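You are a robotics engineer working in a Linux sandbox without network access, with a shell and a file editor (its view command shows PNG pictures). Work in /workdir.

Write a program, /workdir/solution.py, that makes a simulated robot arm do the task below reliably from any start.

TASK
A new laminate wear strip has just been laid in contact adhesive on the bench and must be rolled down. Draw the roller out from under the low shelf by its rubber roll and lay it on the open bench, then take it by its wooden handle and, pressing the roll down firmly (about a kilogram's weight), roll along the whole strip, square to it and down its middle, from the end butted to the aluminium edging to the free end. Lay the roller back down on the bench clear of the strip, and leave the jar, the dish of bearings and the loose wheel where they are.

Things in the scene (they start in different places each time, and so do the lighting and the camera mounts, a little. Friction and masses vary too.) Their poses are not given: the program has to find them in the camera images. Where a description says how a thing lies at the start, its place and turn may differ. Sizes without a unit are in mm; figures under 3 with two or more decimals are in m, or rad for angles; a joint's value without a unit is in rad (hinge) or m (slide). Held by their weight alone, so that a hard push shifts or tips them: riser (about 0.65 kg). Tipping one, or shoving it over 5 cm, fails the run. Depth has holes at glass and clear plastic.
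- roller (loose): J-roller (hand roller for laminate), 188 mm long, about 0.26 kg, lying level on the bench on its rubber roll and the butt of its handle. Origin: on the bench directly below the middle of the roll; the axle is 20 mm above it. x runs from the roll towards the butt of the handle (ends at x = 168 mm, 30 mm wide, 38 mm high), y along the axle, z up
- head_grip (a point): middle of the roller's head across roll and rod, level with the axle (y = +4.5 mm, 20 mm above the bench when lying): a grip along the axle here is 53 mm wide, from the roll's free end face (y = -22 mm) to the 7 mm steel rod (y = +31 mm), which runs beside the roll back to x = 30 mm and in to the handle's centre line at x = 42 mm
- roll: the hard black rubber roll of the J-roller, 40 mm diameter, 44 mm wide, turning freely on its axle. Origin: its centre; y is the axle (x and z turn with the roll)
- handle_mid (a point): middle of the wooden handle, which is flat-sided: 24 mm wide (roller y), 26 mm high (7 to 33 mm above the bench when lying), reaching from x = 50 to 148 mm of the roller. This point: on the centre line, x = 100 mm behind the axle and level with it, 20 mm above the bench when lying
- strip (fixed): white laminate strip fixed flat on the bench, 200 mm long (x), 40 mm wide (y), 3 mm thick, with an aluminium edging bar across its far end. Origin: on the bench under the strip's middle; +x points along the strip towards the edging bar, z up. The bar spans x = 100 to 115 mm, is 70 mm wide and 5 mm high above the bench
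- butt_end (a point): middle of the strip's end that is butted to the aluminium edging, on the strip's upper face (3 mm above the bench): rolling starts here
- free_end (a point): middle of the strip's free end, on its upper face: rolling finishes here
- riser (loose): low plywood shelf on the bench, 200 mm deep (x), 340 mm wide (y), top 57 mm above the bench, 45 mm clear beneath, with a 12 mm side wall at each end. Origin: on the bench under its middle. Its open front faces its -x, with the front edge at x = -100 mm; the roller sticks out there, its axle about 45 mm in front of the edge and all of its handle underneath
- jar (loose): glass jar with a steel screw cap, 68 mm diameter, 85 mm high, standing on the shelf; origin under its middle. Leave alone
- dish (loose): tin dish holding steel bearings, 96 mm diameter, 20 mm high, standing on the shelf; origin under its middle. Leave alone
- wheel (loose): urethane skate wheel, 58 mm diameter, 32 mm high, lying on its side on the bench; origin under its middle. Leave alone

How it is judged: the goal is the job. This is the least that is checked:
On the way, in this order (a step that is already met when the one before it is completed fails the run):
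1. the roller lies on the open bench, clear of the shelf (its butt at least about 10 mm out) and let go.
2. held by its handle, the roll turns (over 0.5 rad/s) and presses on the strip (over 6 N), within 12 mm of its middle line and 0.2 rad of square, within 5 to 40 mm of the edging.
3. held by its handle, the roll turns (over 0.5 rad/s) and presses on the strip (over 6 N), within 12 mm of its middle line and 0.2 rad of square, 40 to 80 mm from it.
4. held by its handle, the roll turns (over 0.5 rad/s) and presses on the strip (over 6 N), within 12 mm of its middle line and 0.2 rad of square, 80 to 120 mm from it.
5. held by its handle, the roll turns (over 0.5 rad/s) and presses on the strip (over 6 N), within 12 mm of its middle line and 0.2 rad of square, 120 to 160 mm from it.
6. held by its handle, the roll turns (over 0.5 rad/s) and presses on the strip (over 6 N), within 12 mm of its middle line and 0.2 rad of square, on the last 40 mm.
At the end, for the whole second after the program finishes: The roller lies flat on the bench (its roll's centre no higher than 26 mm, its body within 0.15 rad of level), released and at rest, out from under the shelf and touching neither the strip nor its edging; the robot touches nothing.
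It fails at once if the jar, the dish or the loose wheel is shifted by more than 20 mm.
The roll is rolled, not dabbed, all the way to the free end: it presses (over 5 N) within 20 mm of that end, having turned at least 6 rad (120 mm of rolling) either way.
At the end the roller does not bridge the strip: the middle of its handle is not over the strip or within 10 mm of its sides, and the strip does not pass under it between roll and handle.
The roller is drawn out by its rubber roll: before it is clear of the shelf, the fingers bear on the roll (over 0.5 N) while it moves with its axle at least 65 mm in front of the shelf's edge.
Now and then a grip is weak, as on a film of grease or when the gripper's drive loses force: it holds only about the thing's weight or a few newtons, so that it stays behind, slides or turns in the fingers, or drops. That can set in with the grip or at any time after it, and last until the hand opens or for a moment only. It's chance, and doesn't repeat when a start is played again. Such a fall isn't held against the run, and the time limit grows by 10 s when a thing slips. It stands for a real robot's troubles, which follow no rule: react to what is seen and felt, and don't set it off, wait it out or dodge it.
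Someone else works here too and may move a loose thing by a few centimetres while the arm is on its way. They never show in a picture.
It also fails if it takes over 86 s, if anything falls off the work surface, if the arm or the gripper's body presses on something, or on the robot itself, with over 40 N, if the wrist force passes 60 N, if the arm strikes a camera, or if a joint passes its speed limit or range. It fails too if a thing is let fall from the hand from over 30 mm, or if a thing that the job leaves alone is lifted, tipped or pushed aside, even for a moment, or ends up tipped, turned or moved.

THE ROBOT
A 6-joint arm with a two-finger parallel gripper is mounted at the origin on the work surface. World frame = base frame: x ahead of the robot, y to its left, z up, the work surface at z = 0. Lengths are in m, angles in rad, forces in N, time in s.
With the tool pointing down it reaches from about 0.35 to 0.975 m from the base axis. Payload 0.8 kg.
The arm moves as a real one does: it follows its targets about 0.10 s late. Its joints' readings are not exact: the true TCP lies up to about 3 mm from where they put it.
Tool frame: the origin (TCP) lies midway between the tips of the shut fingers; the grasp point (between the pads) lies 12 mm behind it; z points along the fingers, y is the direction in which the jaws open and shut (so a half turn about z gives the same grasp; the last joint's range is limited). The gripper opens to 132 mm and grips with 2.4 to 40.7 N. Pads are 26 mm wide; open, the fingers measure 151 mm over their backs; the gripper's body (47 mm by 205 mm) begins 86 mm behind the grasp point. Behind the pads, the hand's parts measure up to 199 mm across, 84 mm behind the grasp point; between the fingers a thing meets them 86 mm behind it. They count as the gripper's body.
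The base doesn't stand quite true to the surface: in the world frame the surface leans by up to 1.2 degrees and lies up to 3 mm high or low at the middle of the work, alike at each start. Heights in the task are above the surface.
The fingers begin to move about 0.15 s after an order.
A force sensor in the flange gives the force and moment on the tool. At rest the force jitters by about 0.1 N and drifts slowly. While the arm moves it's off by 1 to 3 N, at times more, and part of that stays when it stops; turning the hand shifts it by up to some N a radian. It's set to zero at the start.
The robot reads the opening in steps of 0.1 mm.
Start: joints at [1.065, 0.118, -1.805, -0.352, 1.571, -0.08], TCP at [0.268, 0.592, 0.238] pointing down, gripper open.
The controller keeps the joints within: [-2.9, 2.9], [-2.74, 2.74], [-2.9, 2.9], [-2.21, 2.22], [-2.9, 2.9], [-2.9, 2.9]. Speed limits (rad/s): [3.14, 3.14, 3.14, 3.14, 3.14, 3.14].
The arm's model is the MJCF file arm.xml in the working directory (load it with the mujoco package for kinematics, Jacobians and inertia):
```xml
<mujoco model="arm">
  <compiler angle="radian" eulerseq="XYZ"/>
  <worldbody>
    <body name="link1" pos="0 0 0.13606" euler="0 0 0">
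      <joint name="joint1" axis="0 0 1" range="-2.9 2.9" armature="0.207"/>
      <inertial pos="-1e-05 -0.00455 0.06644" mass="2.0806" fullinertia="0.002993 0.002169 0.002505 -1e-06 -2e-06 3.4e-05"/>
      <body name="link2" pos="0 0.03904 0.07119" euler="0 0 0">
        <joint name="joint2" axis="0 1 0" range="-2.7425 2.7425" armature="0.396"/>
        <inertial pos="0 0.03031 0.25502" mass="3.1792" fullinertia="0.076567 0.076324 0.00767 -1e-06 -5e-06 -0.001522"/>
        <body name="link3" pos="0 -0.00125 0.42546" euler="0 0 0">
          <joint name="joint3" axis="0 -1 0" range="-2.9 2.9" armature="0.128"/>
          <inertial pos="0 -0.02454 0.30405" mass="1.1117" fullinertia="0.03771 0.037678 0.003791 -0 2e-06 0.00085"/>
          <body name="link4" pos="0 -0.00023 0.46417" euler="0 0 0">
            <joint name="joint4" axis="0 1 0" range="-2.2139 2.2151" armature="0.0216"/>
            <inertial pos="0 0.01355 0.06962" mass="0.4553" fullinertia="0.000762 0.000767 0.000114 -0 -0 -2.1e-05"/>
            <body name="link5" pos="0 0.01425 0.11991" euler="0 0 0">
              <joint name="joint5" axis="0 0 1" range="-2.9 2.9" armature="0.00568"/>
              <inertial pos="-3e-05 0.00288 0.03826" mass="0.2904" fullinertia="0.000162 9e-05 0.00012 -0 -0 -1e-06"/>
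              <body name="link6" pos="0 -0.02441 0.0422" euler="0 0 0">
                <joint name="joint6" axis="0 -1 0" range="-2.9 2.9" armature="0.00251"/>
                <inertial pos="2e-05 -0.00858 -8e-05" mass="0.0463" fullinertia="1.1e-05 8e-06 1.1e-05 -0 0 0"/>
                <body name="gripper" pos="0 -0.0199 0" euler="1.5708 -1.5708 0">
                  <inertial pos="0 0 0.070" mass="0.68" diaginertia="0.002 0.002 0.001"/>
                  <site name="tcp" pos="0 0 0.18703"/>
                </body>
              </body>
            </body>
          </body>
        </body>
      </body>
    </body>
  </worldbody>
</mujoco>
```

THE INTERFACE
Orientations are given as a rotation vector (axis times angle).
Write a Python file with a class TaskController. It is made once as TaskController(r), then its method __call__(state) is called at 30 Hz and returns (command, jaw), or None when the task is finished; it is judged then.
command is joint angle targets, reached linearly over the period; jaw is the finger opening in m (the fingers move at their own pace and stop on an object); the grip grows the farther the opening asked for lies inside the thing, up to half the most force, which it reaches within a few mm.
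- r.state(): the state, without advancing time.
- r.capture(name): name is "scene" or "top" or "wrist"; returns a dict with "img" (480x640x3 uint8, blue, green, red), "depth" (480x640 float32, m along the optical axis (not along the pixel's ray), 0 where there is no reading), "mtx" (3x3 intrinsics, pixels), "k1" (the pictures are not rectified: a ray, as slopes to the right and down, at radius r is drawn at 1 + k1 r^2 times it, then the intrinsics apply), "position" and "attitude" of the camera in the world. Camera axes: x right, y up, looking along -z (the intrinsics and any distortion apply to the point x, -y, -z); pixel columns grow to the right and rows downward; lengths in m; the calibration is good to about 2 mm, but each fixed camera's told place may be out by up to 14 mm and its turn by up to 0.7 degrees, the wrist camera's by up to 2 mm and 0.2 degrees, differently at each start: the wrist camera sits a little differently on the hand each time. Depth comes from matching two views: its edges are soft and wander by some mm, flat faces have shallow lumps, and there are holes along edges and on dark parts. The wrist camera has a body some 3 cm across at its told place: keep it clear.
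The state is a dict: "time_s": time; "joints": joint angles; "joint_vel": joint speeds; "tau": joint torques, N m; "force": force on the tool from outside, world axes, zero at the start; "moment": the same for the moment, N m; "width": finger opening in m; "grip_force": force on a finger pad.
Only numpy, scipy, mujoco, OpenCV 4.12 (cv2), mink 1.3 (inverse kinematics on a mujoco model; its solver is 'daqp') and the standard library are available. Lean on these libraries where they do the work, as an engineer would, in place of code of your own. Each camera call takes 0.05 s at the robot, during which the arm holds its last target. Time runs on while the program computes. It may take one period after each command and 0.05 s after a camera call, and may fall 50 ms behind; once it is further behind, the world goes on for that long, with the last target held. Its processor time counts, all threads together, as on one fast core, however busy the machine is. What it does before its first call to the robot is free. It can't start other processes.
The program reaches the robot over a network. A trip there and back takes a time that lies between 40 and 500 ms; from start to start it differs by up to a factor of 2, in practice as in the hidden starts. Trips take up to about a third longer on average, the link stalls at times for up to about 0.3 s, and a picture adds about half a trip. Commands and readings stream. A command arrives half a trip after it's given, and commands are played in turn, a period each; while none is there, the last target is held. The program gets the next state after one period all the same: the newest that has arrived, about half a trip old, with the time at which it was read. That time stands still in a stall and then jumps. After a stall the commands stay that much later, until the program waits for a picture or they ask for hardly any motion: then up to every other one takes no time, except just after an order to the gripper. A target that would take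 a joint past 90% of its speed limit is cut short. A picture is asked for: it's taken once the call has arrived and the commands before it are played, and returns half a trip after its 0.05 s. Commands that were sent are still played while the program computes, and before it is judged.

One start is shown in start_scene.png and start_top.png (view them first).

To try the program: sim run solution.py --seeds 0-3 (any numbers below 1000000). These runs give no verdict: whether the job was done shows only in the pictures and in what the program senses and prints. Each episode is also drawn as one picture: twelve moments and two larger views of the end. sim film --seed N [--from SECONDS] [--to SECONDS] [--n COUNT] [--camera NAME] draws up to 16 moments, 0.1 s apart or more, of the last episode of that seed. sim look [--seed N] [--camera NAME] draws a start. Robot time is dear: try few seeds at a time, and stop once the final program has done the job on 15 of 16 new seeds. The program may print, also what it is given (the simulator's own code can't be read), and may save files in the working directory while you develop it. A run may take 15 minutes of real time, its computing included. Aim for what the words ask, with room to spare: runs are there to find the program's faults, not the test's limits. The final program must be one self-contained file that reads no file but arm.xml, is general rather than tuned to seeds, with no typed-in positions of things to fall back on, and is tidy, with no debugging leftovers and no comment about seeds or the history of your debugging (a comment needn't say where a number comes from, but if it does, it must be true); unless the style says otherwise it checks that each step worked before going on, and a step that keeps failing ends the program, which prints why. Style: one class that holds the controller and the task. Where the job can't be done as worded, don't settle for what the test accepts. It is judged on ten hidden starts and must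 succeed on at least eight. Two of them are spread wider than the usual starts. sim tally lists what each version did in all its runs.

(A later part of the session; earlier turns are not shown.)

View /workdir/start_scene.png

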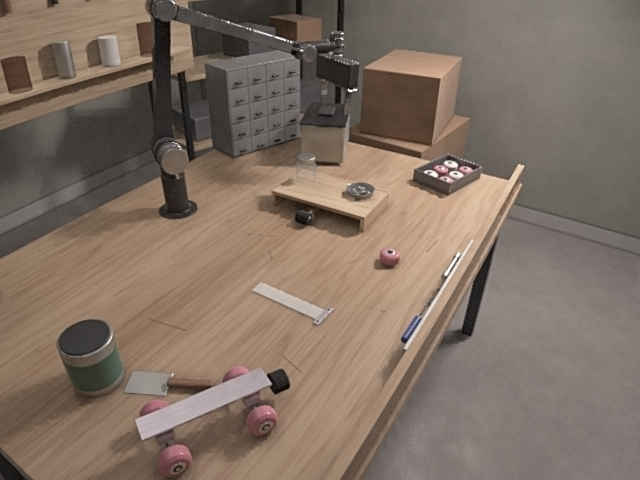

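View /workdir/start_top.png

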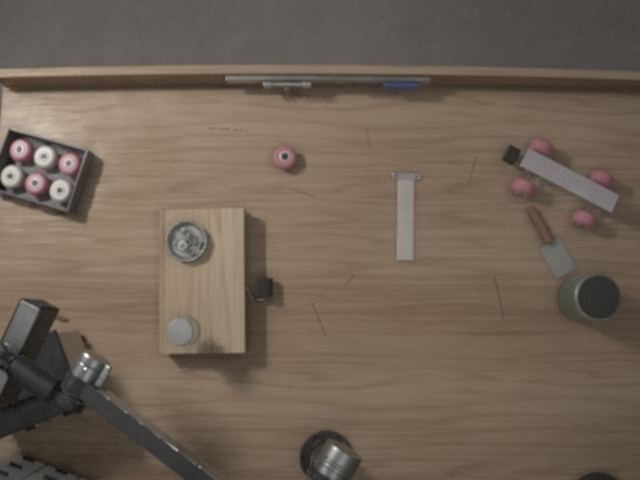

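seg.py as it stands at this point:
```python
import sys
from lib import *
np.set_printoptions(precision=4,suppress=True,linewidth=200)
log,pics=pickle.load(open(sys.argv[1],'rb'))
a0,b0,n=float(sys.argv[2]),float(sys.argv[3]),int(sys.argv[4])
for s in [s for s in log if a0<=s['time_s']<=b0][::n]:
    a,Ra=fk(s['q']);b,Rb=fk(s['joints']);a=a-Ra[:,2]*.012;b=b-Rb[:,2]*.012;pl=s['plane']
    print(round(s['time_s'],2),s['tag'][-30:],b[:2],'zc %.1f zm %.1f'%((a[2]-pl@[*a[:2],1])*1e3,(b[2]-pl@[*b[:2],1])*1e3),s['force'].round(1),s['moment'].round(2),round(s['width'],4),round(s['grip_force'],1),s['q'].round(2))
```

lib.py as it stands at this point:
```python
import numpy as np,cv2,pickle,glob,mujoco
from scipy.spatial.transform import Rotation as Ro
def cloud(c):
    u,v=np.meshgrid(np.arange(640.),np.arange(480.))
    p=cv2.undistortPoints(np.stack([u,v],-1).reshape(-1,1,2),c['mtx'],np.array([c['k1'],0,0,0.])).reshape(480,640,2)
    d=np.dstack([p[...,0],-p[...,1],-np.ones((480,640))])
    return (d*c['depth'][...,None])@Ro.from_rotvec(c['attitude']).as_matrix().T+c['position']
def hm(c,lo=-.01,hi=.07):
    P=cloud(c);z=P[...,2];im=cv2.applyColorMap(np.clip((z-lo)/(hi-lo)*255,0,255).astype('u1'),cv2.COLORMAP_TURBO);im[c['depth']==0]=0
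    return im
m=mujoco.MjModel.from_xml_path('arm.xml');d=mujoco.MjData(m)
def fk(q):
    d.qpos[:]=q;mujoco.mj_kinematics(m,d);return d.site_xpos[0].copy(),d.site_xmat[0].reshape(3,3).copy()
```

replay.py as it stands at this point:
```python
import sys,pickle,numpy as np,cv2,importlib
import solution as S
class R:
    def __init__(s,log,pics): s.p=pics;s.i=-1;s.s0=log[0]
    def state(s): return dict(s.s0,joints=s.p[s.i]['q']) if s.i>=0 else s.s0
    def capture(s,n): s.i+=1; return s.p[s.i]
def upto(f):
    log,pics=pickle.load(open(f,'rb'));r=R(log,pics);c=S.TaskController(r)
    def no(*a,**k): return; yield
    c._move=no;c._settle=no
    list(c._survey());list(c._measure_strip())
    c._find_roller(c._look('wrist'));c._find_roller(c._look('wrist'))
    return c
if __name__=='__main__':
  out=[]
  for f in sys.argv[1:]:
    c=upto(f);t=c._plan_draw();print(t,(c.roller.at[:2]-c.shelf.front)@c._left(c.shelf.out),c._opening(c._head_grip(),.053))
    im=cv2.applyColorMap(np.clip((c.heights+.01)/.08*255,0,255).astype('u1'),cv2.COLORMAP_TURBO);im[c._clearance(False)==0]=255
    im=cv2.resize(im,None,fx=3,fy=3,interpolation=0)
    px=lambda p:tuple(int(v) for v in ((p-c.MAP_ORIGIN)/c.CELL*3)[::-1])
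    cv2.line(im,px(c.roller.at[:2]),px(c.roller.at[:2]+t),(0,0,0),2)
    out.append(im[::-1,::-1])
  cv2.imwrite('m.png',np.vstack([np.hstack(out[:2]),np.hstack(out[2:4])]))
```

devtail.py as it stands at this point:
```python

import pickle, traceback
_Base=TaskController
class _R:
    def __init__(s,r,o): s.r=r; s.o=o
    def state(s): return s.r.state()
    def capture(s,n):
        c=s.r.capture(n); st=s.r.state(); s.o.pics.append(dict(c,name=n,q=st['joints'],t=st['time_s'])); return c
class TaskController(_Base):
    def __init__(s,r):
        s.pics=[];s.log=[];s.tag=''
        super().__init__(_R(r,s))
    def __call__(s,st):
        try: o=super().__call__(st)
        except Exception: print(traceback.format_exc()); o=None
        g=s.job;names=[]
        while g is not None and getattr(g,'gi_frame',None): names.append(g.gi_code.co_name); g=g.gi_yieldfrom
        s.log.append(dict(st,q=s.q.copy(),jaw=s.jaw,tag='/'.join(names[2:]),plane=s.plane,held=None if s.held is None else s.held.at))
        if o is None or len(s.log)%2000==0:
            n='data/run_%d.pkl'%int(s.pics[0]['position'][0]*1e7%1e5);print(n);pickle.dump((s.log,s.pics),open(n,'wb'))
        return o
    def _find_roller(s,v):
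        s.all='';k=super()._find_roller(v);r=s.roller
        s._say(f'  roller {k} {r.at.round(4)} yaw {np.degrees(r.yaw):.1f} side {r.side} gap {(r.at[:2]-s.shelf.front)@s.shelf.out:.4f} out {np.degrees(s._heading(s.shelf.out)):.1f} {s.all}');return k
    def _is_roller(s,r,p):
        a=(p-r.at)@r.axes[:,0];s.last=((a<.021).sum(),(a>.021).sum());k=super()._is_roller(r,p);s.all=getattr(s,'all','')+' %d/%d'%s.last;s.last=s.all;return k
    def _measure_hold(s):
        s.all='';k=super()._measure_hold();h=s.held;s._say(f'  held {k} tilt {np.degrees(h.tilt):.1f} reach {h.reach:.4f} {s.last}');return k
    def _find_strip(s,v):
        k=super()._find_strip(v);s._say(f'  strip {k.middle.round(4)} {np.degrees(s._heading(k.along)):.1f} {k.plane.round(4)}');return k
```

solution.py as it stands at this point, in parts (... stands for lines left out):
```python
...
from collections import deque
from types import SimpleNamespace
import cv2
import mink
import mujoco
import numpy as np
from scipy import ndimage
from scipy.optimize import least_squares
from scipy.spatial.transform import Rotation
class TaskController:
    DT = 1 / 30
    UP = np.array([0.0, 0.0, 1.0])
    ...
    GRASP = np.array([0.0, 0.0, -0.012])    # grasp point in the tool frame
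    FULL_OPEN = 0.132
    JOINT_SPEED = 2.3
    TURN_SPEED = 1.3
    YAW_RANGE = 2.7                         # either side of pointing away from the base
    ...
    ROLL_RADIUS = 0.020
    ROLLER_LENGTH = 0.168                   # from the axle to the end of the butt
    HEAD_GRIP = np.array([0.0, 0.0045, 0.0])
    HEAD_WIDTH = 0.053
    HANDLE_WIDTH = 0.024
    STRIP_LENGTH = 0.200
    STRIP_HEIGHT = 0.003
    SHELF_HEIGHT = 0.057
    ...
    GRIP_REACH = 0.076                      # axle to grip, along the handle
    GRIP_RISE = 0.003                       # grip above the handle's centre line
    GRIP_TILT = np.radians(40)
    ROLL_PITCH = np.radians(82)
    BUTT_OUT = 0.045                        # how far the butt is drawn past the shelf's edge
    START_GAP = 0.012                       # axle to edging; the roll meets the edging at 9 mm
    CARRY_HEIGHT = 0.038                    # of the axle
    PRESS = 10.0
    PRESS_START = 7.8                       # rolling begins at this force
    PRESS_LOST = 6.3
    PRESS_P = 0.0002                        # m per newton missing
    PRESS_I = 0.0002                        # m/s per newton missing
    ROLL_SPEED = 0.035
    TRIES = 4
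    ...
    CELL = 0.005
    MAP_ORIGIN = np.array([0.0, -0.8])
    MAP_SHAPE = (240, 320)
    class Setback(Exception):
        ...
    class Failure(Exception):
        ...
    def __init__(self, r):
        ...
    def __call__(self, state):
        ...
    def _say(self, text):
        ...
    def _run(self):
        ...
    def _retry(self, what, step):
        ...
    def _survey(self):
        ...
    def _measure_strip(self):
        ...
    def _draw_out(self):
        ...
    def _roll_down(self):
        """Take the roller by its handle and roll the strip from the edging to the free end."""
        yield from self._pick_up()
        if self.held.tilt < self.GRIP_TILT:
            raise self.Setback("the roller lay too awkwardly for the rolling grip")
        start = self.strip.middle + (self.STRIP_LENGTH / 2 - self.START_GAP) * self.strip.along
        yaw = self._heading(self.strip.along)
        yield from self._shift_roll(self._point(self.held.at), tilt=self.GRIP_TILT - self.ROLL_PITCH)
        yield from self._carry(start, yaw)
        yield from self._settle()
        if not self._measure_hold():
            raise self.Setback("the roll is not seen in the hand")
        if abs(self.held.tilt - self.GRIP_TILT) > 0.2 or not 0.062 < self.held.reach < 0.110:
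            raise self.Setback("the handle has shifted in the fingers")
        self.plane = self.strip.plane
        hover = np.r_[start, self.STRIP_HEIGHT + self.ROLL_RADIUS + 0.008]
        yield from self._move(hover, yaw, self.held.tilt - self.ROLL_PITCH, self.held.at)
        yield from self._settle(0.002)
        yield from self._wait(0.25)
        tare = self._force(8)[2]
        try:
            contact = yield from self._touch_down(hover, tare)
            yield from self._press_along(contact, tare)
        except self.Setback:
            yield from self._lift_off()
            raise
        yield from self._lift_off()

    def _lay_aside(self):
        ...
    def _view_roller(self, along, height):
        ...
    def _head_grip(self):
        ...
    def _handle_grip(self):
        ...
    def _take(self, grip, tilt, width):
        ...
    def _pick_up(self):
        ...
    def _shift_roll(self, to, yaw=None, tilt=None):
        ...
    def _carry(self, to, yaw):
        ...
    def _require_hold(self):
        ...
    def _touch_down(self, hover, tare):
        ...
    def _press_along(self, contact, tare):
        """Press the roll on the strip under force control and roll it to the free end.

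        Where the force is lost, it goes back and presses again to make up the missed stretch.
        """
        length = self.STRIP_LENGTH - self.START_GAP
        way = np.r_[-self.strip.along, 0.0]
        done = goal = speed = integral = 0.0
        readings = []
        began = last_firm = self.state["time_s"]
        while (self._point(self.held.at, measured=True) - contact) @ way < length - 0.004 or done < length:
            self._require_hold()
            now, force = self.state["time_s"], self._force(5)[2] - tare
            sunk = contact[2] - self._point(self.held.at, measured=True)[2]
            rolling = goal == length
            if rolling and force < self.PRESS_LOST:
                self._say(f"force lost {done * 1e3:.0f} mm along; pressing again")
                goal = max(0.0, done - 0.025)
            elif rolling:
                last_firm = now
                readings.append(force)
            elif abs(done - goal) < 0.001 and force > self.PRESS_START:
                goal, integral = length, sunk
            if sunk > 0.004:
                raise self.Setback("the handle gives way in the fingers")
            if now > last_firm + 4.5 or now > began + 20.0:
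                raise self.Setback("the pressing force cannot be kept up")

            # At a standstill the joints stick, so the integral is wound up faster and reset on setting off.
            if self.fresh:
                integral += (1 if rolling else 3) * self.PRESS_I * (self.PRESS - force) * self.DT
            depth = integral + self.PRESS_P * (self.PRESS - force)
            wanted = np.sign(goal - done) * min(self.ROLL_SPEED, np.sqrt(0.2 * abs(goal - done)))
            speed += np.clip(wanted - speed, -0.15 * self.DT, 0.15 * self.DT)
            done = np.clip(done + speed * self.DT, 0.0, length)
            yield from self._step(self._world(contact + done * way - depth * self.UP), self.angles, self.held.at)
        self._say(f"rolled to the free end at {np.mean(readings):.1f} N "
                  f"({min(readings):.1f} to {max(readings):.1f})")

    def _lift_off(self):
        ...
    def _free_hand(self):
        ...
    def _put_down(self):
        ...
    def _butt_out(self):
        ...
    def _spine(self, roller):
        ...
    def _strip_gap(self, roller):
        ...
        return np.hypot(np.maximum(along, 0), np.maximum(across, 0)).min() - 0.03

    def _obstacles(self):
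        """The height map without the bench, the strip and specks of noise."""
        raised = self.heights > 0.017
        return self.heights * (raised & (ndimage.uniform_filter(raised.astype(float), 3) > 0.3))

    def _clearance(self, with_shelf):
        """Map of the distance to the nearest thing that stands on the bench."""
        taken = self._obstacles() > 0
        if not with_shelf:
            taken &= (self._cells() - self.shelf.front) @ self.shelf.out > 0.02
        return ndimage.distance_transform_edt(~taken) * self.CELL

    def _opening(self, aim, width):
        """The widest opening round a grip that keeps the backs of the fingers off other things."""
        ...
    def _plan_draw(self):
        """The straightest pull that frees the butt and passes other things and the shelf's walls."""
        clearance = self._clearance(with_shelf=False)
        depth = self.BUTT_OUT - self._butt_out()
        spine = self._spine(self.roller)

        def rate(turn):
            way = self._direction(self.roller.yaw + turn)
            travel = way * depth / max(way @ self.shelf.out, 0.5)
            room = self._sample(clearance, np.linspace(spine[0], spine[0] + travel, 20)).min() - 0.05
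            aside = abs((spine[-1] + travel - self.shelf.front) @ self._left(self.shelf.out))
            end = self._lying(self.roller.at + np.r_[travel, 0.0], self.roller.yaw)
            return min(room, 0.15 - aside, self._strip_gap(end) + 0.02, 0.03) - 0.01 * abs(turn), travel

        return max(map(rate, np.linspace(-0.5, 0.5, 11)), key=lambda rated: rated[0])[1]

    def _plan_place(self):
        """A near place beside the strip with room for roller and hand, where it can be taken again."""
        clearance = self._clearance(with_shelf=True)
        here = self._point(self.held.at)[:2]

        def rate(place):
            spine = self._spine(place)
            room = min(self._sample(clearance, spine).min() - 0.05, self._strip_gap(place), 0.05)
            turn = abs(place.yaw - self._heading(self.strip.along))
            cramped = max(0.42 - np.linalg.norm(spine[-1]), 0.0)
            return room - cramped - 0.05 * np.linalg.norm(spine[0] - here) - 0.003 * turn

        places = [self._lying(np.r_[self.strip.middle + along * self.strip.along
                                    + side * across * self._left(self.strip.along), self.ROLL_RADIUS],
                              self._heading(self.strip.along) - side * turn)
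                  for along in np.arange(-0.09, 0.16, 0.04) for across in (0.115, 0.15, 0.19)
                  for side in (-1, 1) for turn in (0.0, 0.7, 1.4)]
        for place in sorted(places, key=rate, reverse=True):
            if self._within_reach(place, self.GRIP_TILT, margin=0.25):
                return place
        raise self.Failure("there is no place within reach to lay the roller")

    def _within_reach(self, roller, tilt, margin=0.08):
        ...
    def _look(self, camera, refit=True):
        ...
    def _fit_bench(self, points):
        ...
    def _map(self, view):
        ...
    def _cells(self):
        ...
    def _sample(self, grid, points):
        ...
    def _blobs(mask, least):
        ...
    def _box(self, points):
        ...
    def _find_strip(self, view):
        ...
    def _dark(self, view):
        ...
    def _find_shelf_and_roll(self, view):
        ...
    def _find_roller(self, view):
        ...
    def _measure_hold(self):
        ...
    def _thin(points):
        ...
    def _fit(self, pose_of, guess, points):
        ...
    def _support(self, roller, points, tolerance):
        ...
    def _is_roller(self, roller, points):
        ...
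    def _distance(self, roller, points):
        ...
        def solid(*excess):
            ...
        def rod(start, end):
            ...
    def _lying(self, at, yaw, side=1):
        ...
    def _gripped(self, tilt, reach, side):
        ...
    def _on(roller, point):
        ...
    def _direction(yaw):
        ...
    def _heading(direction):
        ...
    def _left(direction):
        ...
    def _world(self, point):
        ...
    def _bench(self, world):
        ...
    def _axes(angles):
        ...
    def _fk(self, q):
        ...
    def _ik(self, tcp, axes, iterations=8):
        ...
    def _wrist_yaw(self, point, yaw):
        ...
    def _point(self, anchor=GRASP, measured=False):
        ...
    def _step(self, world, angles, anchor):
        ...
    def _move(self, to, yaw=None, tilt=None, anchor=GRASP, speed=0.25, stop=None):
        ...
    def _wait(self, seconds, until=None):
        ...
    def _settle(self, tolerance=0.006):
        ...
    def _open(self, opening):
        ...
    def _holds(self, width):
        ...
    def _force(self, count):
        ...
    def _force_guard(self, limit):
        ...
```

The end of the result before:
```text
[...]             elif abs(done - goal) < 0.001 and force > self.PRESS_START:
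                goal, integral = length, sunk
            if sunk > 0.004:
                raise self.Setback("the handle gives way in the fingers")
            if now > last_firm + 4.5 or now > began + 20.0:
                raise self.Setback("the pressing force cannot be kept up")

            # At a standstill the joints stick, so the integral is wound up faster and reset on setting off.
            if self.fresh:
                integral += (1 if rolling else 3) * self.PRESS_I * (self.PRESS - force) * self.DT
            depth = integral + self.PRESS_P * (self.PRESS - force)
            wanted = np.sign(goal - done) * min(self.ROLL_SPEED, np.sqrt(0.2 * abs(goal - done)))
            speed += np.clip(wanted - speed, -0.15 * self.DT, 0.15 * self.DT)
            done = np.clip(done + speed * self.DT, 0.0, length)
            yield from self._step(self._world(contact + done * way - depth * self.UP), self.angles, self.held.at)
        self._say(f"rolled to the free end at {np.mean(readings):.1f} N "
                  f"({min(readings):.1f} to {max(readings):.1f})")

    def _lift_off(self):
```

```bash
cd /workdir; python - <<'E'
s=open('solution.py').read()
def rep(a,b):
    global s
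    assert s.count(a)==1,(s.count(a),a)
    s=s.replace(a,b)
rep("length - 0.004 or","length - 0.008 or")
rep('''        self._say(f"rolled to the free''','''        yield from self._wait(0.25)
        self._say(f"rolled to the free''')
open('solution.py','w').write(s)
s=open('devtail.py').read()
rep("        if o is None or","""        if o is not None and FAULT:
            key,delay,dur,jaw=FAULT;t=st['time_s']
            if key in s.log[-1]['tag'] and s.jaw==0 and not hasattr(s,'t0'): s.t0=t+delay;s.on=True;print('  INJECT at',s.t0)
            if hasattr(s,'t0') and s.on and t>s.t0:
                if s.jaw>0 or t>s.t0+dur: s.on=False
                else: o=(o[0],jaw)
        if o is None or""")
s="\nFAULT=None\n"+s
open('devtail.py','w').write(s)
E
cat > inj.sh <<'E'
(cat solution.py; sed "s/^FAULT=None/FAULT=$2/" devtail.py) > dev_$1.py; sim run dev_$1.py --seeds $1
E
bash inj.sh 7 "('_press_along',3.0,99,0.0240)"; bash inj.sh 8 "('_carry',0.3,0.4,0.034)"; bash inj.sh 9 "('_draw_out\/_move',0.8,99,0.056)"
```

```text
seed 7: ran (64.27 s, 1.5 s of it while the program computed)
  peaks (forces smoothed over 0.04 s; joint_speed as a share of its limit): {'wrist_N': 10.17, 'joint_speed': 0.66}
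  printed:
    [  0.0 s]   strip [ 0.5026 -0.3015] -10.6 [ 0.0044 -0.0075  0.0047]
    [  3.5 s]   strip [ 0.501  -0.2998] -10.7 [-0.0051 -0.0062  0.0043]
    [  5.9 s]   roller True [0.5277 0.2205 0.0195] yaw 273.5 side 1 gap 0.0429 out -83.5  715/166
    [  7.0 s]   roller True [0.5278 0.22   0.0198] yaw 274.5 side 1 gap 0.0423 out -83.5  714/225
    [ 14.9 s]   roller True [0.5425 0.0491 0.0196] yaw 274.8 side 1 gap 0.2137 out -83.5  742/1124 124/510
    [ 14.9 s] roller drawn out, butt 45 mm clear
    [ 16.6 s]   roller True [0.5421 0.0487 0.0198] yaw 274.9 side 1 gap 0.2141 out -83.5  282/288 695/723 147/348
    [ 23.6 s]   held True tilt 40.3 reach 0.0768  743/107
      INJECT at 29.3667
    [ 29.9 s] force lost 97 mm along; pressing again
    [ 30.4 s] trying to roll the strip down: the handle gives way in the fingers
    [ 30.6 s]   held False tilt 40.3 reach 0.0768  550/0
    [ 37.7 s]   roller True [ 0.5352 -0.307   0.0208] yaw 348.2 side 1 gap 0.5666 out -83.5  430/999 151/363
    [ 39.5 s]   roller True [ 0.5358 -0.3081  0.0222] yaw 348.5 side 1 gap 0.5678 out -83.5  730/737 195/426
    [ 45.0 s]   held True tilt 39.8 reach 0.0759  739/107
    [ 53.9 s] rolled to the free end at 10.3 N (7.8 to 11.9)
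    [ 55.3 s]   held True tilt 39.7 reach 0.0753  738/94
    [ 62.5 s]   roller True [ 0.3943 -0.3946  0.0195] yaw 349.9 side 1 gap 0.6377 out -83.5  741/1100 137/366 118/756
    [ 62.5 s] roller laid down 48 mm from the strip
    [ 62.5 s] done: the strip is rolled and the roller lies clear of it
    data/run_7171.pkl
seed 7 drawn, picture: /workdir/pics/film_18_7.png
1 run
seed 8: ran (51.47 s, 1.28 s of it while the program computed)
  peaks (forces smoothed over 0.04 s; joint_speed as a share of its limit): {'wrist_N': 8.96, 'joint_speed': 0.64}
  printed:
    [  0.0 s]   strip [ 0.5314 -0.2455] 11.2 [-0.004  -0.0069  0.008 ]
    [  3.5 s]   strip [ 0.5367 -0.2365] 11.6 [-0.0032 -0.0077  0.0071]
    [  6.2 s]   roller True [0.5211 0.2676 0.0191] yaw 263.7 side 1 gap 0.0486 out -93.1  685/191
    [  7.3 s]   roller True [0.521  0.2674 0.0192] yaw 263.8 side 1 gap 0.0477 out -93.1  735/256 106/303 77/275
    [ 15.0 s]   roller True [0.5039 0.1019 0.0191] yaw 263.8 side 1 gap 0.2139 out -93.1  735/1095 159/707
    [ 15.0 s] roller drawn out, butt 45 mm clear
    [ 16.7 s]   roller True [0.5038 0.1031 0.0196] yaw 263.7 side 1 gap 0.2127 out -93.1  686/654 117/379
      INJECT at 21.508300000000002
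    [ 22.0 s] trying to roll the strip down: the roller has left the fingers
    [ 24.1 s]   roller True [0.514  0.039  0.0191] yaw 282.0 side 1 gap 0.2761 out -93.1  722/1148 160/759
    [ 25.8 s]   roller True [0.5137 0.0397 0.0194] yaw 281.8 side 1 gap 0.2755 out -93.1  708/686
    [ 32.4 s]   held True tilt 40.7 reach 0.0770  729/95
    [ 41.8 s] rolled to the free end at 10.0 N (8.0 to 11.6)
    [ 42.6 s]   held True tilt 41.1 reach 0.0769  770/112
    [ 49.8 s]   roller True [ 0.4735 -0.3658  0.0192] yaw 11.6 side 1 gap 0.6825 out -93.1  712/1047 133/417
    [ 49.8 s] roller laid down 49 mm from the strip
    [ 49.8 s] done: the strip is rolled and the roller lies clear of it
    data/run_19345.pkl
seed 8 drawn, picture: /workdir/pics/film_19_8.png
1 run
seed 9: ran (50.99 s, 1.32 s of it while the program computed)
  peaks (forces smoothed over 0.04 s; joint_speed as a share of its limit): {'wrist_N': 9.1, 'joint_speed': 0.69}
  printed:
    [  0.0 s]   strip [ 0.4975 -0.2721] 10.8 [-0.0025 -0.008   0.003 ]
    [  3.3 s]   strip [ 0.4884 -0.2783] 11.3 [-0.0007 -0.0061  0.0029]
    [  5.8 s]   roller True [0.5389 0.3041 0.0195] yaw 273.7 side 1 gap 0.0486 out -83.5  695/214
    [  6.9 s]   roller True [0.5392 0.3042 0.0195] yaw 274.0 side 1 gap 0.0469 out -83.5  718/265 113/304
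      INJECT at 10.091700000000001
    [ 14.2 s]   roller True [0.5406 0.2524 0.0195] yaw 274.0 side 1 gap 0.0986 out -83.5  666/558 103/374 35/150
    [ 14.2 s] trying to draw the roller out: the butt is not clear of the shelf
    [ 15.4 s]   roller True [0.5404 0.2523 0.0195] yaw 273.9 side 1 gap 0.0983 out -83.5  709/642 104/366
    [ 16.5 s]   roller True [0.5405 0.2523 0.0197] yaw 273.9 side 1 gap 0.0983 out -83.5  708/491 162/303
    [ 23.6 s]   roller True [0.5479 0.1368 0.0195] yaw 273.4 side 1 gap 0.2139 out -83.5  723/1085 159/732
    [ 23.6 s] roller drawn out, butt 45 mm clear
    [ 25.1 s]   roller True [0.5474 0.1371 0.0198] yaw 273.1 side 1 gap 0.2136 out -83.5  381/41 716/695
    [ 32.4 s]   held True tilt 40.5 reach 0.0782  743/117
    [ 41.7 s] rolled to the free end at 11.1 N (8.3 to 12.4)
    [ 42.7 s]   held True tilt 40.3 reach 0.0773  780/108
    [ 49.4 s]   roller True [ 0.4248 -0.4111  0.0193] yaw 11.2 side 1 gap 0.7443 out -83.5  759/1106
    [ 49.4 s] roller laid down 53 mm from the strip
    [ 49.4 s] done: the strip is rolled and the roller lies clear of it
    data/run_56161.pkl
seed 9 drawn, picture: /workdir/pics/film_20_9.png
1 run
```

```bash
cd /workdir; sim film --seed 7 --from 29 --to 38 --n 16; python seg.py data/run_7171.pkl 29 37 6 | cut -c1-150; python -c "
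from lib import *
log,pics=pickle.load(open('data/run_7171.pkl','rb'))
print([round(p['t'],1) for p in pics])
cv2.imwrite('m.png',np.vstack([np.hstack([c['img'] for c in pics[7:10]]),np.hstack([hm(c,-.01,.1) for c in pics[7:10]])]))"
```

View /workdir/m.png

View /workdir/pics/part_2_7.png

```text
picture: /workdir/pics/part_2_7.png
29.0 _roll_down/_press_along/_step [ 0.5288 -0.3045] zc 97.9 zm 97.6 [ 0.7 -4.6  6.6] [ 0.1   0.54 -0.02] 0.024 20.3 [-0.53  0.49 -1.56  0.22  1.34 -0
29.2 _roll_down/_press_along/_step [ 0.5218 -0.3034] zc 97.9 zm 97.7 [ 1.2 -3.2  6.5] [ 0.1   0.49 -0.  ] 0.024 20.3 [-0.53  0.47 -1.58  0.21  1.34 -0
29.4 _roll_down/_press_along/_step [ 0.5148 -0.3022] zc 98.0 zm 97.7 [ 1.8 -4.5  6.7] [ 0.07  0.49 -0.01] 0.024 20.3 [-0.54  0.46 -1.6   0.21  1.33 -0
29.61 _roll_down/_press_along/_step [ 0.5076 -0.301 ] zc 98.0 zm 97.7 [ 0.3 -3.6  7.1] [0.08 0.5  0.  ] 0.024 20.3 [-0.54  0.45 -1.62  0.2   1.33 -0.2
29.8 _roll_down/_press_along/_step [ 0.5009 -0.2999] zc 97.9 zm 97.7 [ 0.8 -4.1  6.4] [0.08 0.48 0.  ] 0.024 20.3 [-0.54  0.43 -1.64  0.19  1.33 -0.27
30.01 oll_down/_lift_off/_move/_step [ 0.487  -0.2967] zc 99.2 zm 90.2 [ 0.9 -4.5 -3. ] [-0.36 -0.47  0.08] 0.024 0.5 [-0.55  0.42 -1.65  0.19  1.33 -
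30.2 oll_down/_lift_off/_move/_step [ 0.484  -0.2948] zc 109.6 zm 93.7 [ 0.5 -3.3 -3.4] [-0.12 -0.55 -0.06] 0.024 0.4 [-0.55  0.41 -1.64  0.21  1.33 -
30.41 _free_hand/_settle/_wait [ 0.4813 -0.2958] zc 114.5 zm 103.3 [ 0.3 -3.4 -2.3] [-0.19 -0.38  0.02] 0.024 0.0 [-0.55  0.41 -1.64  0.22  1.33 -0.27
30.6 _free_hand/_settle/_wait [ 0.4833 -0.297 ] zc 114.5 zm 113.2 [ 0.1 -4.2 -1.9] [-0.2  -0.36  0.03] 0.024 0.0 [-0.55  0.41 -1.64  0.22  1.33 -0.27]
31.04 _carry/_shift_roll/_move/_step [ 0.485  -0.2962] zc 114.5 zm 114.8 [ 0.2 -3.6 -2.8] [-0.2  -0.38  0.02] 0.024 0.0 [-0.57  0.42 -1.63  0.22  1.31
31.24 _carry/_shift_roll/_move/_step [ 0.4882 -0.3037] zc 114.5 zm 118.6 [ 0.2 -2.6 -1.8] [-0.11 -0.41 -0.03] 0.024 0.0 [-0.62  0.44 -1.6   0.22  1.28
31.45 _carry/_shift_roll/_move/_step [ 0.4745 -0.3512] zc 114.5 zm 116.5 [-0.1 -3.  -2.4] [-0.21 -0.37  0.04] 0.024 0.0 [-0.67  0.47 -1.56  0.22  1.25
31.64 _carry/_shift_roll/_move/_step [ 0.464 -0.391] zc 114.5 zm 114.9 [ 0.4 -3.1 -1.3] [-0.17 -0.41  0.02] 0.024 0.0 [-0.69  0.49 -1.53  0.22  1.24 -
31.84 t_down/_shift_roll/_move/_step [ 0.4608 -0.4104] zc 114.0 zm 114.5 [-0.3 -3.6 -2.5] [-0.22 -0.37  0.06] 0.024 0.0 [-0.7   0.46 -1.56  0.17  1.25
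32.04 t_down/_shift_roll/_move/_step [ 0.4648 -0.4095] zc 111.8 zm 112.9 [-0.  -3.2 -1.3] [-0.14 -0.37  0.  ] 0.024 0.0 [-0.72  0.39 -1.68  0.01  1.28
32.24 t_down/_shift_roll/_move/_step [ 0.4592 -0.4051] zc 105.9 zm 110.7 [ 0.6 -4.2 -2.4] [-0.16 -0.32  0.01] 0.024 0.0 [-0.76  0.29 -1.85 -0.24  1.36
32.44 t_down/_shift_roll/_move/_step [ 0.4463 -0.4027] zc 95.0 zm 106.3 [ 0.4 -4.  -0.6] [-0.14 -0.22 -0.01] 0.024 0.0 [-0.82  0.2  -2.05 -0.56  1.48 
32.65 t_down/_shift_roll/_move/_step [ 0.4298 -0.4009] zc 79.5 zm 96.0 [-0.2 -3.4  1.2] [-0.11 -0.07 -0.03] 0.024 0.0 [-0.89  0.16 -2.23 -0.91  1.64 -
32.84 t_down/_shift_roll/_move/_step [ 0.4155 -0.4003] zc 62.3 zm 81.2 [-0.4 -3.9 -0.3] [-0.05  0.04 -0.05] 0.024 0.0 [-0.97  0.22 -2.35 -1.27  1.81 -
33.04 t_down/_shift_roll/_move/_step [ 0.4038 -0.4034] zc 47.3 zm 67.4 [-3.2 -2.6  1.1] [-0.01  0.21 -0.05] 0.024 0.0 [-1.03  0.34 -2.41 -1.57  1.97 -
33.25 t_down/_shift_roll/_move/_step [ 0.3968 -0.4053] zc 37.6 zm 50.5 [-1.7 -3.5  1.5] [ 0.05  0.25 -0.05] 0.024 0.0 [-1.07  0.45 -2.43 -1.78  2.07 -
33.44 e_hand/_put_down/_settle/_wait [ 0.3947 -0.406 ] zc 35.0 zm 39.8 [-2.4 -3.2  0.7] [ 0.05  0.35 -0.06] 0.024 0.0 [-1.08  0.49 -2.43 -1.83  2.09 -
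33.64 e_hand/_put_down/_settle/_wait [ 0.3952 -0.4044] zc 35.0 zm 37.3 [-3.7 -3.6  0.9] [ 0.03  0.35 -0.08] 0.024 0.0 [-1.08  0.49 -2.43 -1.83  2.09 -
33.84 ree_hand/_put_down/_move/_step [ 0.395  -0.3996] zc 35.0 zm 36.1 [-2.9 -3.3  1.4] [ 0.04  0.37 -0.07] 0.024 0.0 [-1.08  0.49 -2.43 -1.83  2.09 -
34.05 ree_hand/_put_down/_move/_step [ 0.3945 -0.3976] zc 32.9 zm 35.2 [-2.9 -3.7  1.4] [ 0.03  0.36 -0.08] 0.024 0.0 [-1.08  0.49 -2.43 -1.84  2.09 -
34.24 ree_hand/_put_down/_move/_step [ 0.3943 -0.3969] zc 28.7 zm 32.9 [-3.4 -4.1  1.9] [ 0.02  0.36 -0.08] 0.024 0.0 [-1.08  0.51 -2.42 -1.85  2.09 -
34.45 ree_hand/_put_down/_move/_step [ 0.3937 -0.3956] zc 24.0 zm 27.7 [-2.6 -3.9  1.1] [ 0.03  0.36 -0.08] 0.024 0.0 [-1.08  0.52 -2.42 -1.86  2.09 -
34.64 ree_hand/_put_down/_move/_step [ 0.393  -0.3942] zc 20.7 zm 22.3 [-3.  -3.2  1.5] [ 0.04  0.37 -0.07] 0.024 0.0 [-1.08  0.54 -2.42 -1.87  2.09 -
34.85 _free_hand/_put_down/_wait [ 0.3938 -0.3958] zc 20.0 zm 20.0 [-3.4 -3.4  1.4] [ 0.03  0.38 -0.08] 0.024 0.0 [-1.08  0.54 -2.42 -1.88  2.09 -0.76
35.05 _free_hand/_open/_wait [ 0.3943 -0.3965] zc 20.0 zm 19.9 [-2.9 -3.5  1.3] [ 0.04  0.38 -0.07] 0.024 0.0 [-1.08  0.54 -2.42 -1.88  2.09 -0.76]
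35.24 _free_hand/_open/_wait [ 0.3944 -0.3967] zc 20.0 zm 20.0 [-3.2 -3.8  1.3] [ 0.03  0.37 -0.08] 0.031 0.0 [-1.08  0.54 -2.42 -1.88  2.09 -0.76]
35.45 ck_up/_view_roller/_move/_step [ 0.3944 -0.3967] zc 21.7 zm 20.0 [-2.9 -4.   1.2] [ 0.02  0.37 -0.08] 0.0581 0.0 [-1.08  0.53 -2.42 -1.87  2.09 
35.65 ck_up/_view_roller/_move/_step [ 0.3941 -0.3964] zc 42.7 zm 19.8 [-3.  -3.   0.8] [ 0.07  0.41 -0.05] 0.059 0.0 [-1.08  0.46 -2.43 -1.81  2.09 -
35.84 ck_up/_view_roller/_move/_step [ 0.3957 -0.3992] zc 66.3 zm 41.0 [-4.1 -3.   1.2] [ 0.02  0.41 -0.08] 0.059 0.0 [-1.08  0.38 -2.44 -1.74  2.09 -
36.04 ck_up/_view_roller/_move/_step [ 0.3964 -0.3997] zc 71.6 zm 66.1 [-3.7 -3.5  0.3] [ 0.04  0.36 -0.07] 0.059 0.0 [-1.08  0.35 -2.44 -1.7   2.08 -
36.23 ck_up/_view_roller/_move/_step [ 0.3931 -0.3984] zc 83.6 zm 69.4 [-4.1 -4.2  1. ] [ 0.03  0.44 -0.1 ] 0.0605 0.0 [-1.04  0.23 -2.42 -1.48  1.98 
36.45 ck_up/_view_roller/_move/_step [ 0.39   -0.3936] zc 103.2 zm 76.9 [-2.9 -3.7  0.9] [ 0.01  0.35 -0.07] 0.0998 0.0 [-0.98  0.1  -2.35 -1.16  1.82
36.64 ck_up/_view_roller/_move/_step [ 0.3909 -0.3935] zc 123.5 zm 95.7 [-3.  -4.3 -0.1] [-0.03  0.24 -0.07] 0.1302 0.0 [-0.92  0.05 -2.25 -0.85  1.67
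36.84 ck_up/_view_roller/_move/_step [ 0.3918 -0.3933] zc 137.2 zm 116.1 [-2.  -3.9  1. ] [-0.07  0.12 -0.06] 0.132 0.0 [-0.88  0.04 -2.17 -0.66  1.58
[0.1, 3.7, 6.0, 7.2, 15.1, 16.7, 23.8, 30.8, 37.8, 39.7, 45.2, 55.5, 62.7]
```

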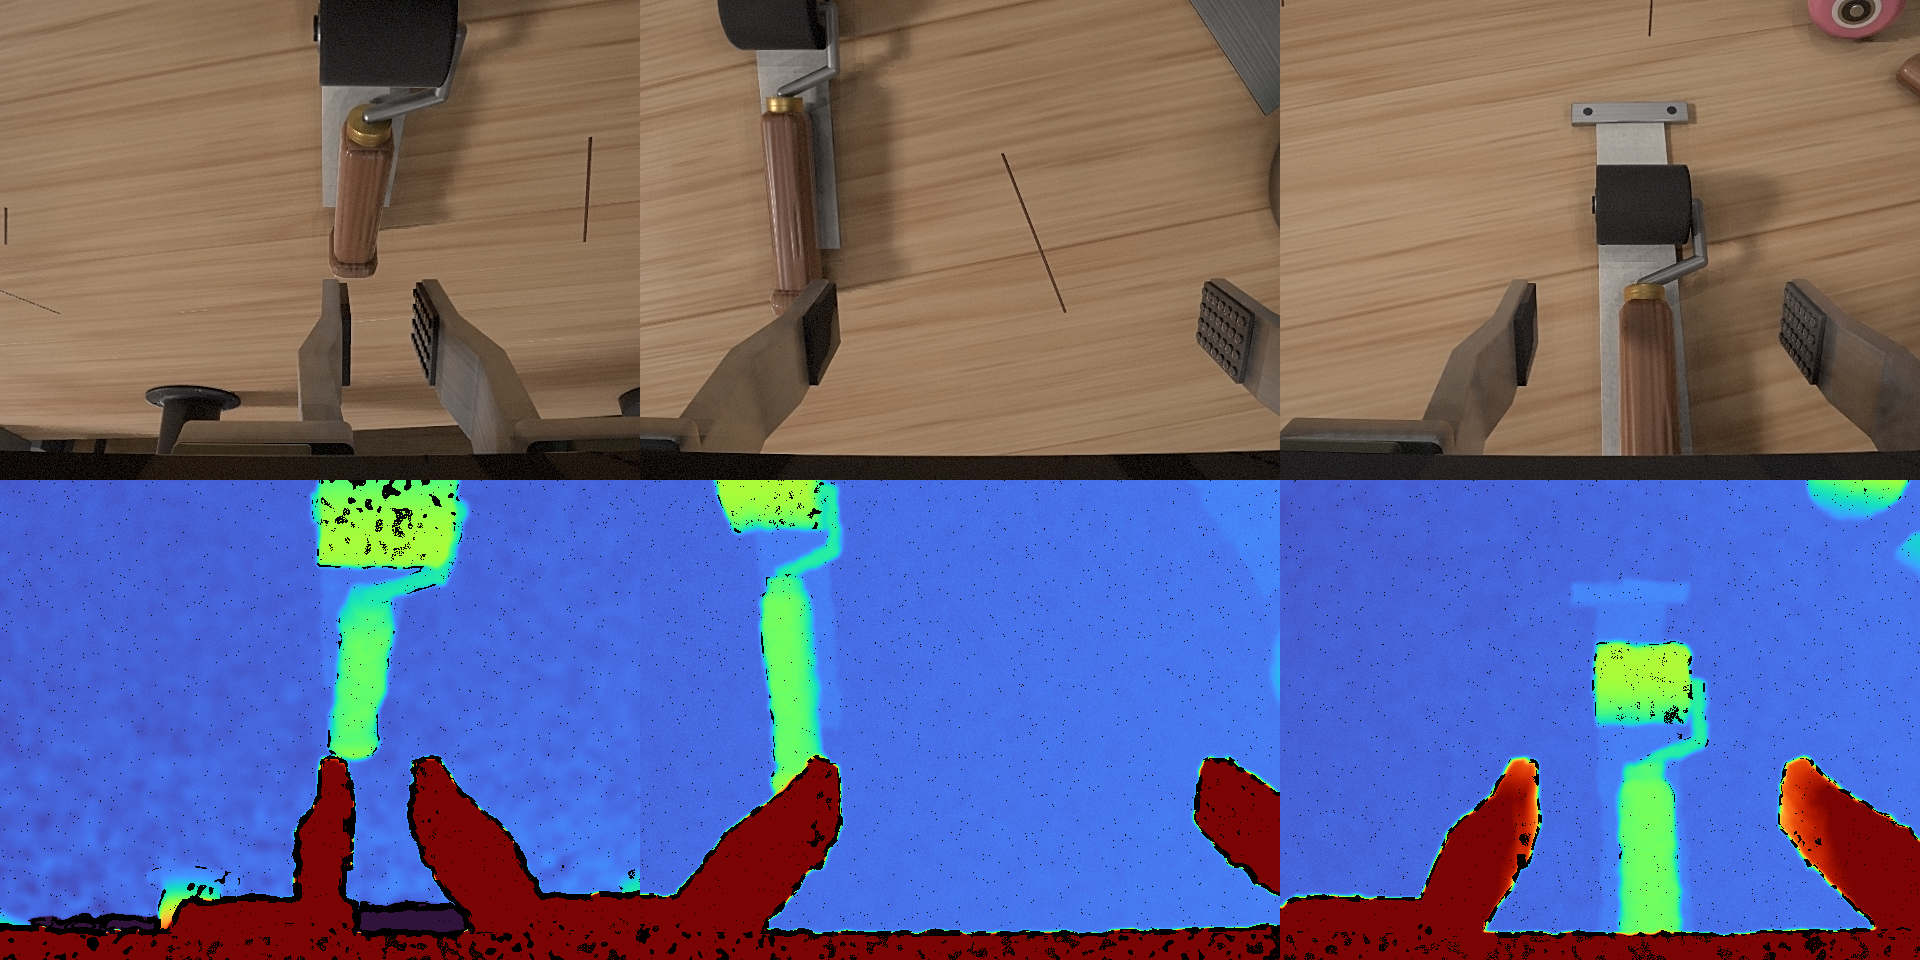

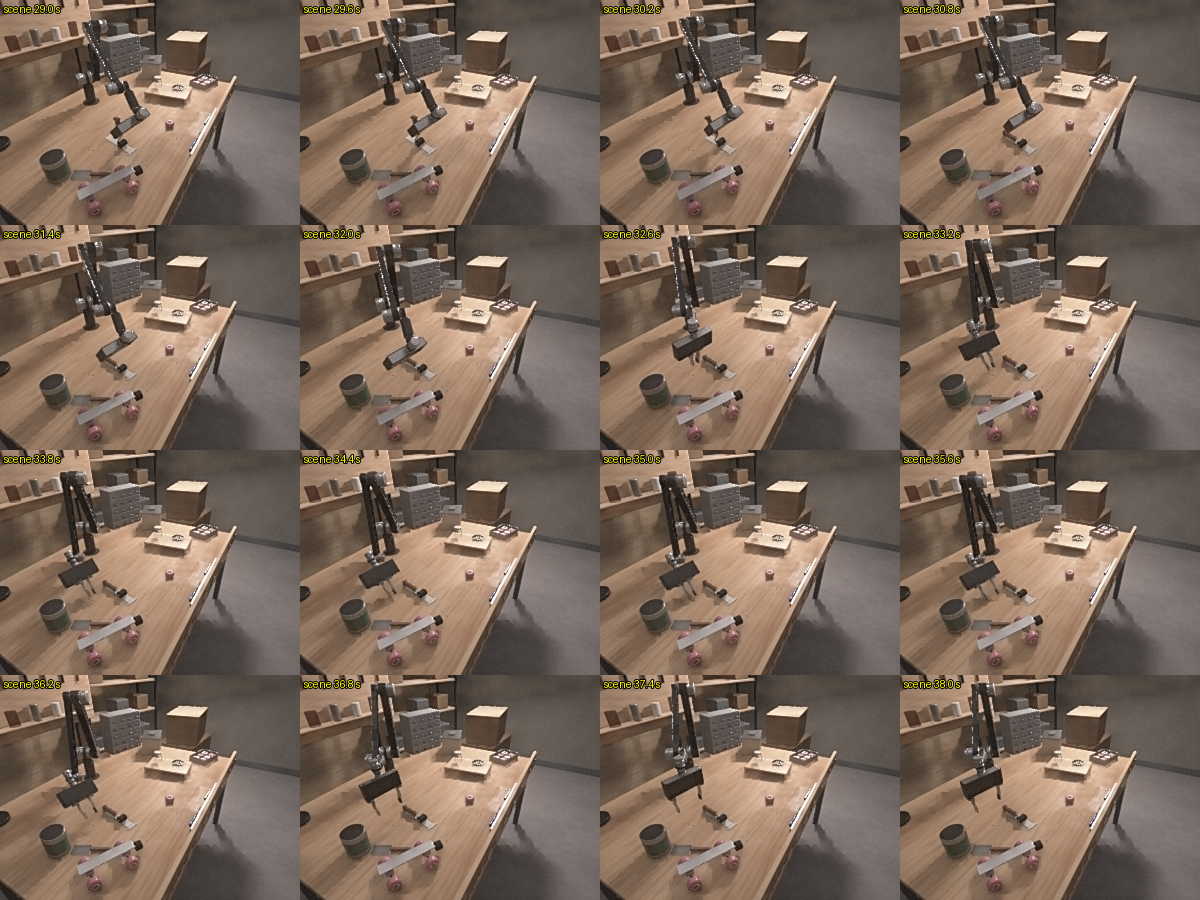

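```bash
cd /workdir; python - <<'E'
s=open('solution.py').read()
def rep(a,b):
    global s
    assert s.count(a)==1,(s.count(a),a)
    s=s.replace(a,b)
rep('''    def _clearance(self, with_shelf):
        """Map of the distance to the nearest thing that stands on the bench."""
        taken = self._obstacles() > 0
''','''    def _clearance(self, with_shelf=True, over=0.0):
        """Map of the distance to the nearest thing on the bench that is higher than `over`."""
        taken = self._obstacles() > over
''')
rep("clearance = self._clearance(with_shelf=True)","clearance, headroom = self._clearance(), self._clearance(over=0.06)")
rep('''            room = min(self._sample(clearance, spine).min() - 0.05, self._strip_gap(place), 0.05)
''','''            room = min(self._sample(clearance, spine).min() - 0.05, self._sample(headroom, spine).min() - 0.13,
                       self._strip_gap(place), 0.05)
''')
rep('''            return min(room, 0.15 - aside, self._strip_gap(end) + 0.02, 0.03) - 0.01 * abs(turn), travel
''','''            margins = room, 0.15 - aside, self._strip_gap(end) + 0.02, np.linalg.norm(end.at[:2]) - 0.33
            return min(*margins, 0.03) - 0.01 * abs(turn), travel
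''')
rep('''"""The straightest pull that frees the butt and passes other things and the shelf's walls."""''','''"""The straightest pull that frees the butt, clear of other things, the shelf's walls and the base."""''')
open('solution.py','w').write(s)
E
cat > t3.py <<'E'
from replay import *
import glob
for f in sorted(glob.glob('data/run_*')):
    log,pics=pickle.load(open(f,'rb'));r=R(log,pics);c=S.TaskController(r)
    o=[]
    for i in range(5):
        v=c._look(pics[i]['name']);b=v.image.mean(-1);B=np.median(b[abs(v.height)<.006])
        w=(v.image[...,2]-v.image[...,0])/(b+1);W=np.median(w[abs(v.height)<.006])
        if i<2:
            c.strip=st=c._find_strip(v);x=(v.points[...,:2]-st.middle)@st.along;y=(v.points[...,:2]-st.middle)@c._left(st.along)
            ins=v.valid&(abs(x)<.09)&(abs(y)<.014);ou=v.valid&(abs(x)<.14)&(abs(y)<.08)&(abs(y)>.045)
            o.append('strip %.2f wood %.2f'%(np.percentile(w[ins],99)/W,np.percentile(w[ou],1)/W))
        if i==0: c.shelf,roll=c._find_shelf_and_roll(v);c.roller=c._lying(np.r_[roll,.02],0)
        if i>1: c._find_roller(v)
        if i!=1:
            m=v.valid&(np.linalg.norm(v.points[...,:2]-c.roller.at[:2],axis=-1)<.014);o.append('roll %.2f'%(np.percentile(b[m],70)/B))
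    print(f,o)
E
python t3.py
bash inj.sh 10 "('_press_along',3.0,99,0.0237)"; bash inj.sh 11 "('_pick_up\/_shift',0.0,99,0.02385)"
```

```text
data/run_19345.pkl ['strip 0.30 wood 0.92', 'roll 0.37', 'strip 0.25 wood 0.89', 'roll 0.34', 'roll 0.36', 'roll 0.30']
data/run_37210.pkl ['strip 0.26 wood 0.90', 'roll 0.39', 'strip 0.20 wood 0.89', 'roll 0.40', 'roll 0.44', 'roll 0.36']
data/run_44988.pkl ['strip 0.21 wood 0.95', 'roll 0.36', 'strip 0.17 wood 0.94', 'roll 0.35', 'roll 0.36', 'roll 0.31']
data/run_557.pkl ['strip 0.23 wood 0.87', 'roll 0.40', 'strip 0.24 wood 0.87', 'roll 0.35', 'roll 0.37', 'roll 0.32']
data/run_56161.pkl ['strip 0.34 wood 0.94', 'roll 0.49', 'strip 0.31 wood 0.90', 'roll 0.43', 'roll 0.44', 'roll 0.45']
data/run_59935.pkl ['strip 0.22 wood 0.92', 'roll 0.35', 'strip 0.19 wood 0.89', 'roll 0.34', 'roll 0.30', 'roll 0.35']
data/run_65943.pkl ['strip 0.29 wood 0.85', 'roll 0.38', 'strip 0.26 wood 0.86', 'roll 0.36', 'roll 0.40', 'roll 0.33']
data/run_7171.pkl ['strip 0.23 wood 0.89', 'roll 0.48', 'strip 0.19 wood 0.90', 'roll 0.43', 'roll 0.46', 'roll 0.38']
data/run_86898.pkl ['strip 0.26 wood 0.87', 'roll 0.46', 'strip 0.23 wood 0.89', 'roll 0.43', 'roll 0.47', 'roll 0.39']
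seed 10: ran (49.68 s, 1.15 s of it while the program computed)
  peaks (forces smoothed over 0.04 s; joint_speed as a share of its limit): {'wrist_N': 9.55, 'joint_speed': 0.62}
  printed:
    [  0.0 s]   strip [ 0.4703 -0.3099] -14.4 [-0.0064  0.0025  0.008 ]
    [  3.5 s]   strip [ 0.4775 -0.3155] -13.9 [-0.0022 -0.0047  0.0041]
    [  6.0 s]   roller True [0.5153 0.1788 0.0194] yaw 275.3 side 1 gap 0.0455 out -82.9  696/185
    [  7.1 s]   roller True [0.5152 0.1789 0.0195] yaw 275.8 side 1 gap 0.0451 out -82.9  721/251 102/302
    [ 14.8 s]   roller True [0.5348 0.0116 0.0193] yaw 276.0 side 1 gap 0.2135 out -82.9  751/1073 377/76 167/718
    [ 14.8 s] roller drawn out, butt 45 mm clear
    [ 16.3 s]   roller True [0.5339 0.0109 0.0196] yaw 275.9 side 1 gap 0.2141 out -82.9  682/680
    [ 19.4 s] trying to roll the strip down: the roller has left the fingers
    [ 21.5 s]   roller True [0.5336 0.0132 0.0194] yaw 274.1 side 1 gap 0.2118 out -82.9  726/1115 373/85 170/753
    [ 23.1 s]   roller True [0.5331 0.0125 0.0197] yaw 274.2 side 1 gap 0.2125 out -82.9  711/672
    [ 30.1 s]   held True tilt 40.1 reach 0.0768  713/103
      INJECT at 35.95
    [ 39.4 s] rolled to the free end at 10.4 N (8.2 to 12.2)
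    [ 40.7 s]   held True tilt 40.6 reach 0.0762  734/120
    [ 48.0 s]   roller True [ 0.4218 -0.182   0.0193] yaw 266.3 side 1 gap 0.3915 out -82.9  689/1088 182/702
    [ 48.0 s] roller laid down 51 mm from the strip
    [ 48.0 s] done: the strip is rolled and the roller lies clear of it
    data/run_76132.pkl
seed 10 drawn, picture: /workdir/pics/film_21_10.png
1 run
seed 11: ran (62.88 s, 1.52 s of it while the program computed)
  peaks (forces smoothed over 0.04 s; joint_speed as a share of its limit): {'wrist_N': 10.86, 'joint_speed': 0.69}
  printed:
    [  0.0 s]   strip [ 0.5154 -0.2964] -18.7 [-0.0108 -0.008   0.0096]
    [  3.5 s]   strip [ 0.5349 -0.2976] -18.8 [-0.0045 -0.0085  0.005 ]
    [  6.0 s]   roller True [0.4494 0.2355 0.0192] yaw 261.1 side 1 gap 0.0418 out -97.1  664/151
    [  7.2 s]   roller True [0.4495 0.2352 0.0193] yaw 260.8 side 1 gap 0.0410 out -97.1  727/205
    [ 14.7 s]   roller True [0.4213 0.065  0.0193] yaw 261.4 side 1 gap 0.2134 out -97.1  738/1118 176/375 148/757
    [ 14.7 s] roller drawn out, butt 45 mm clear
    [ 16.6 s]   roller True [0.4208 0.0649 0.0198] yaw 261.1 side 1 gap 0.2135 out -97.1  690/720 188/383
      INJECT at 19.3083
    [ 24.4 s]   held True tilt 41.2 reach 0.0772  769/109
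    [ 28.8 s] trying to roll the strip down: the handle gives way in the fingers
    [ 29.0 s]   held True tilt 26.4 reach 0.0731  756/134
    [ 36.3 s]   roller True [ 0.6753 -0.2261  0.0193] yaw 300.7 side 1 gap 0.4709 out -97.1  776/1083 122/487
    [ 38.2 s]   roller True [ 0.6753 -0.2261  0.0195] yaw 300.8 side 1 gap 0.4709 out -97.1  699/719 196/365
    [ 44.0 s]   held True tilt 40.2 reach 0.0763  748/100
    [ 53.1 s] rolled to the free end at 11.3 N (8.2 to 13.2)
    [ 53.9 s]   held True tilt 41.1 reach 0.0768  739/107
    [ 61.2 s]   roller True [ 0.5236 -0.1733  0.0194] yaw 301.0 side 1 gap 0.4373 out -97.1  745/1122 169/393
    [ 61.2 s] roller laid down 49 mm from the strip
    [ 61.2 s] done: the strip is rolled and the roller lies clear of it
    data/run_28076.pkl
seed 11 drawn, picture: /workdir/pics/film_22_11.png
1 run
```

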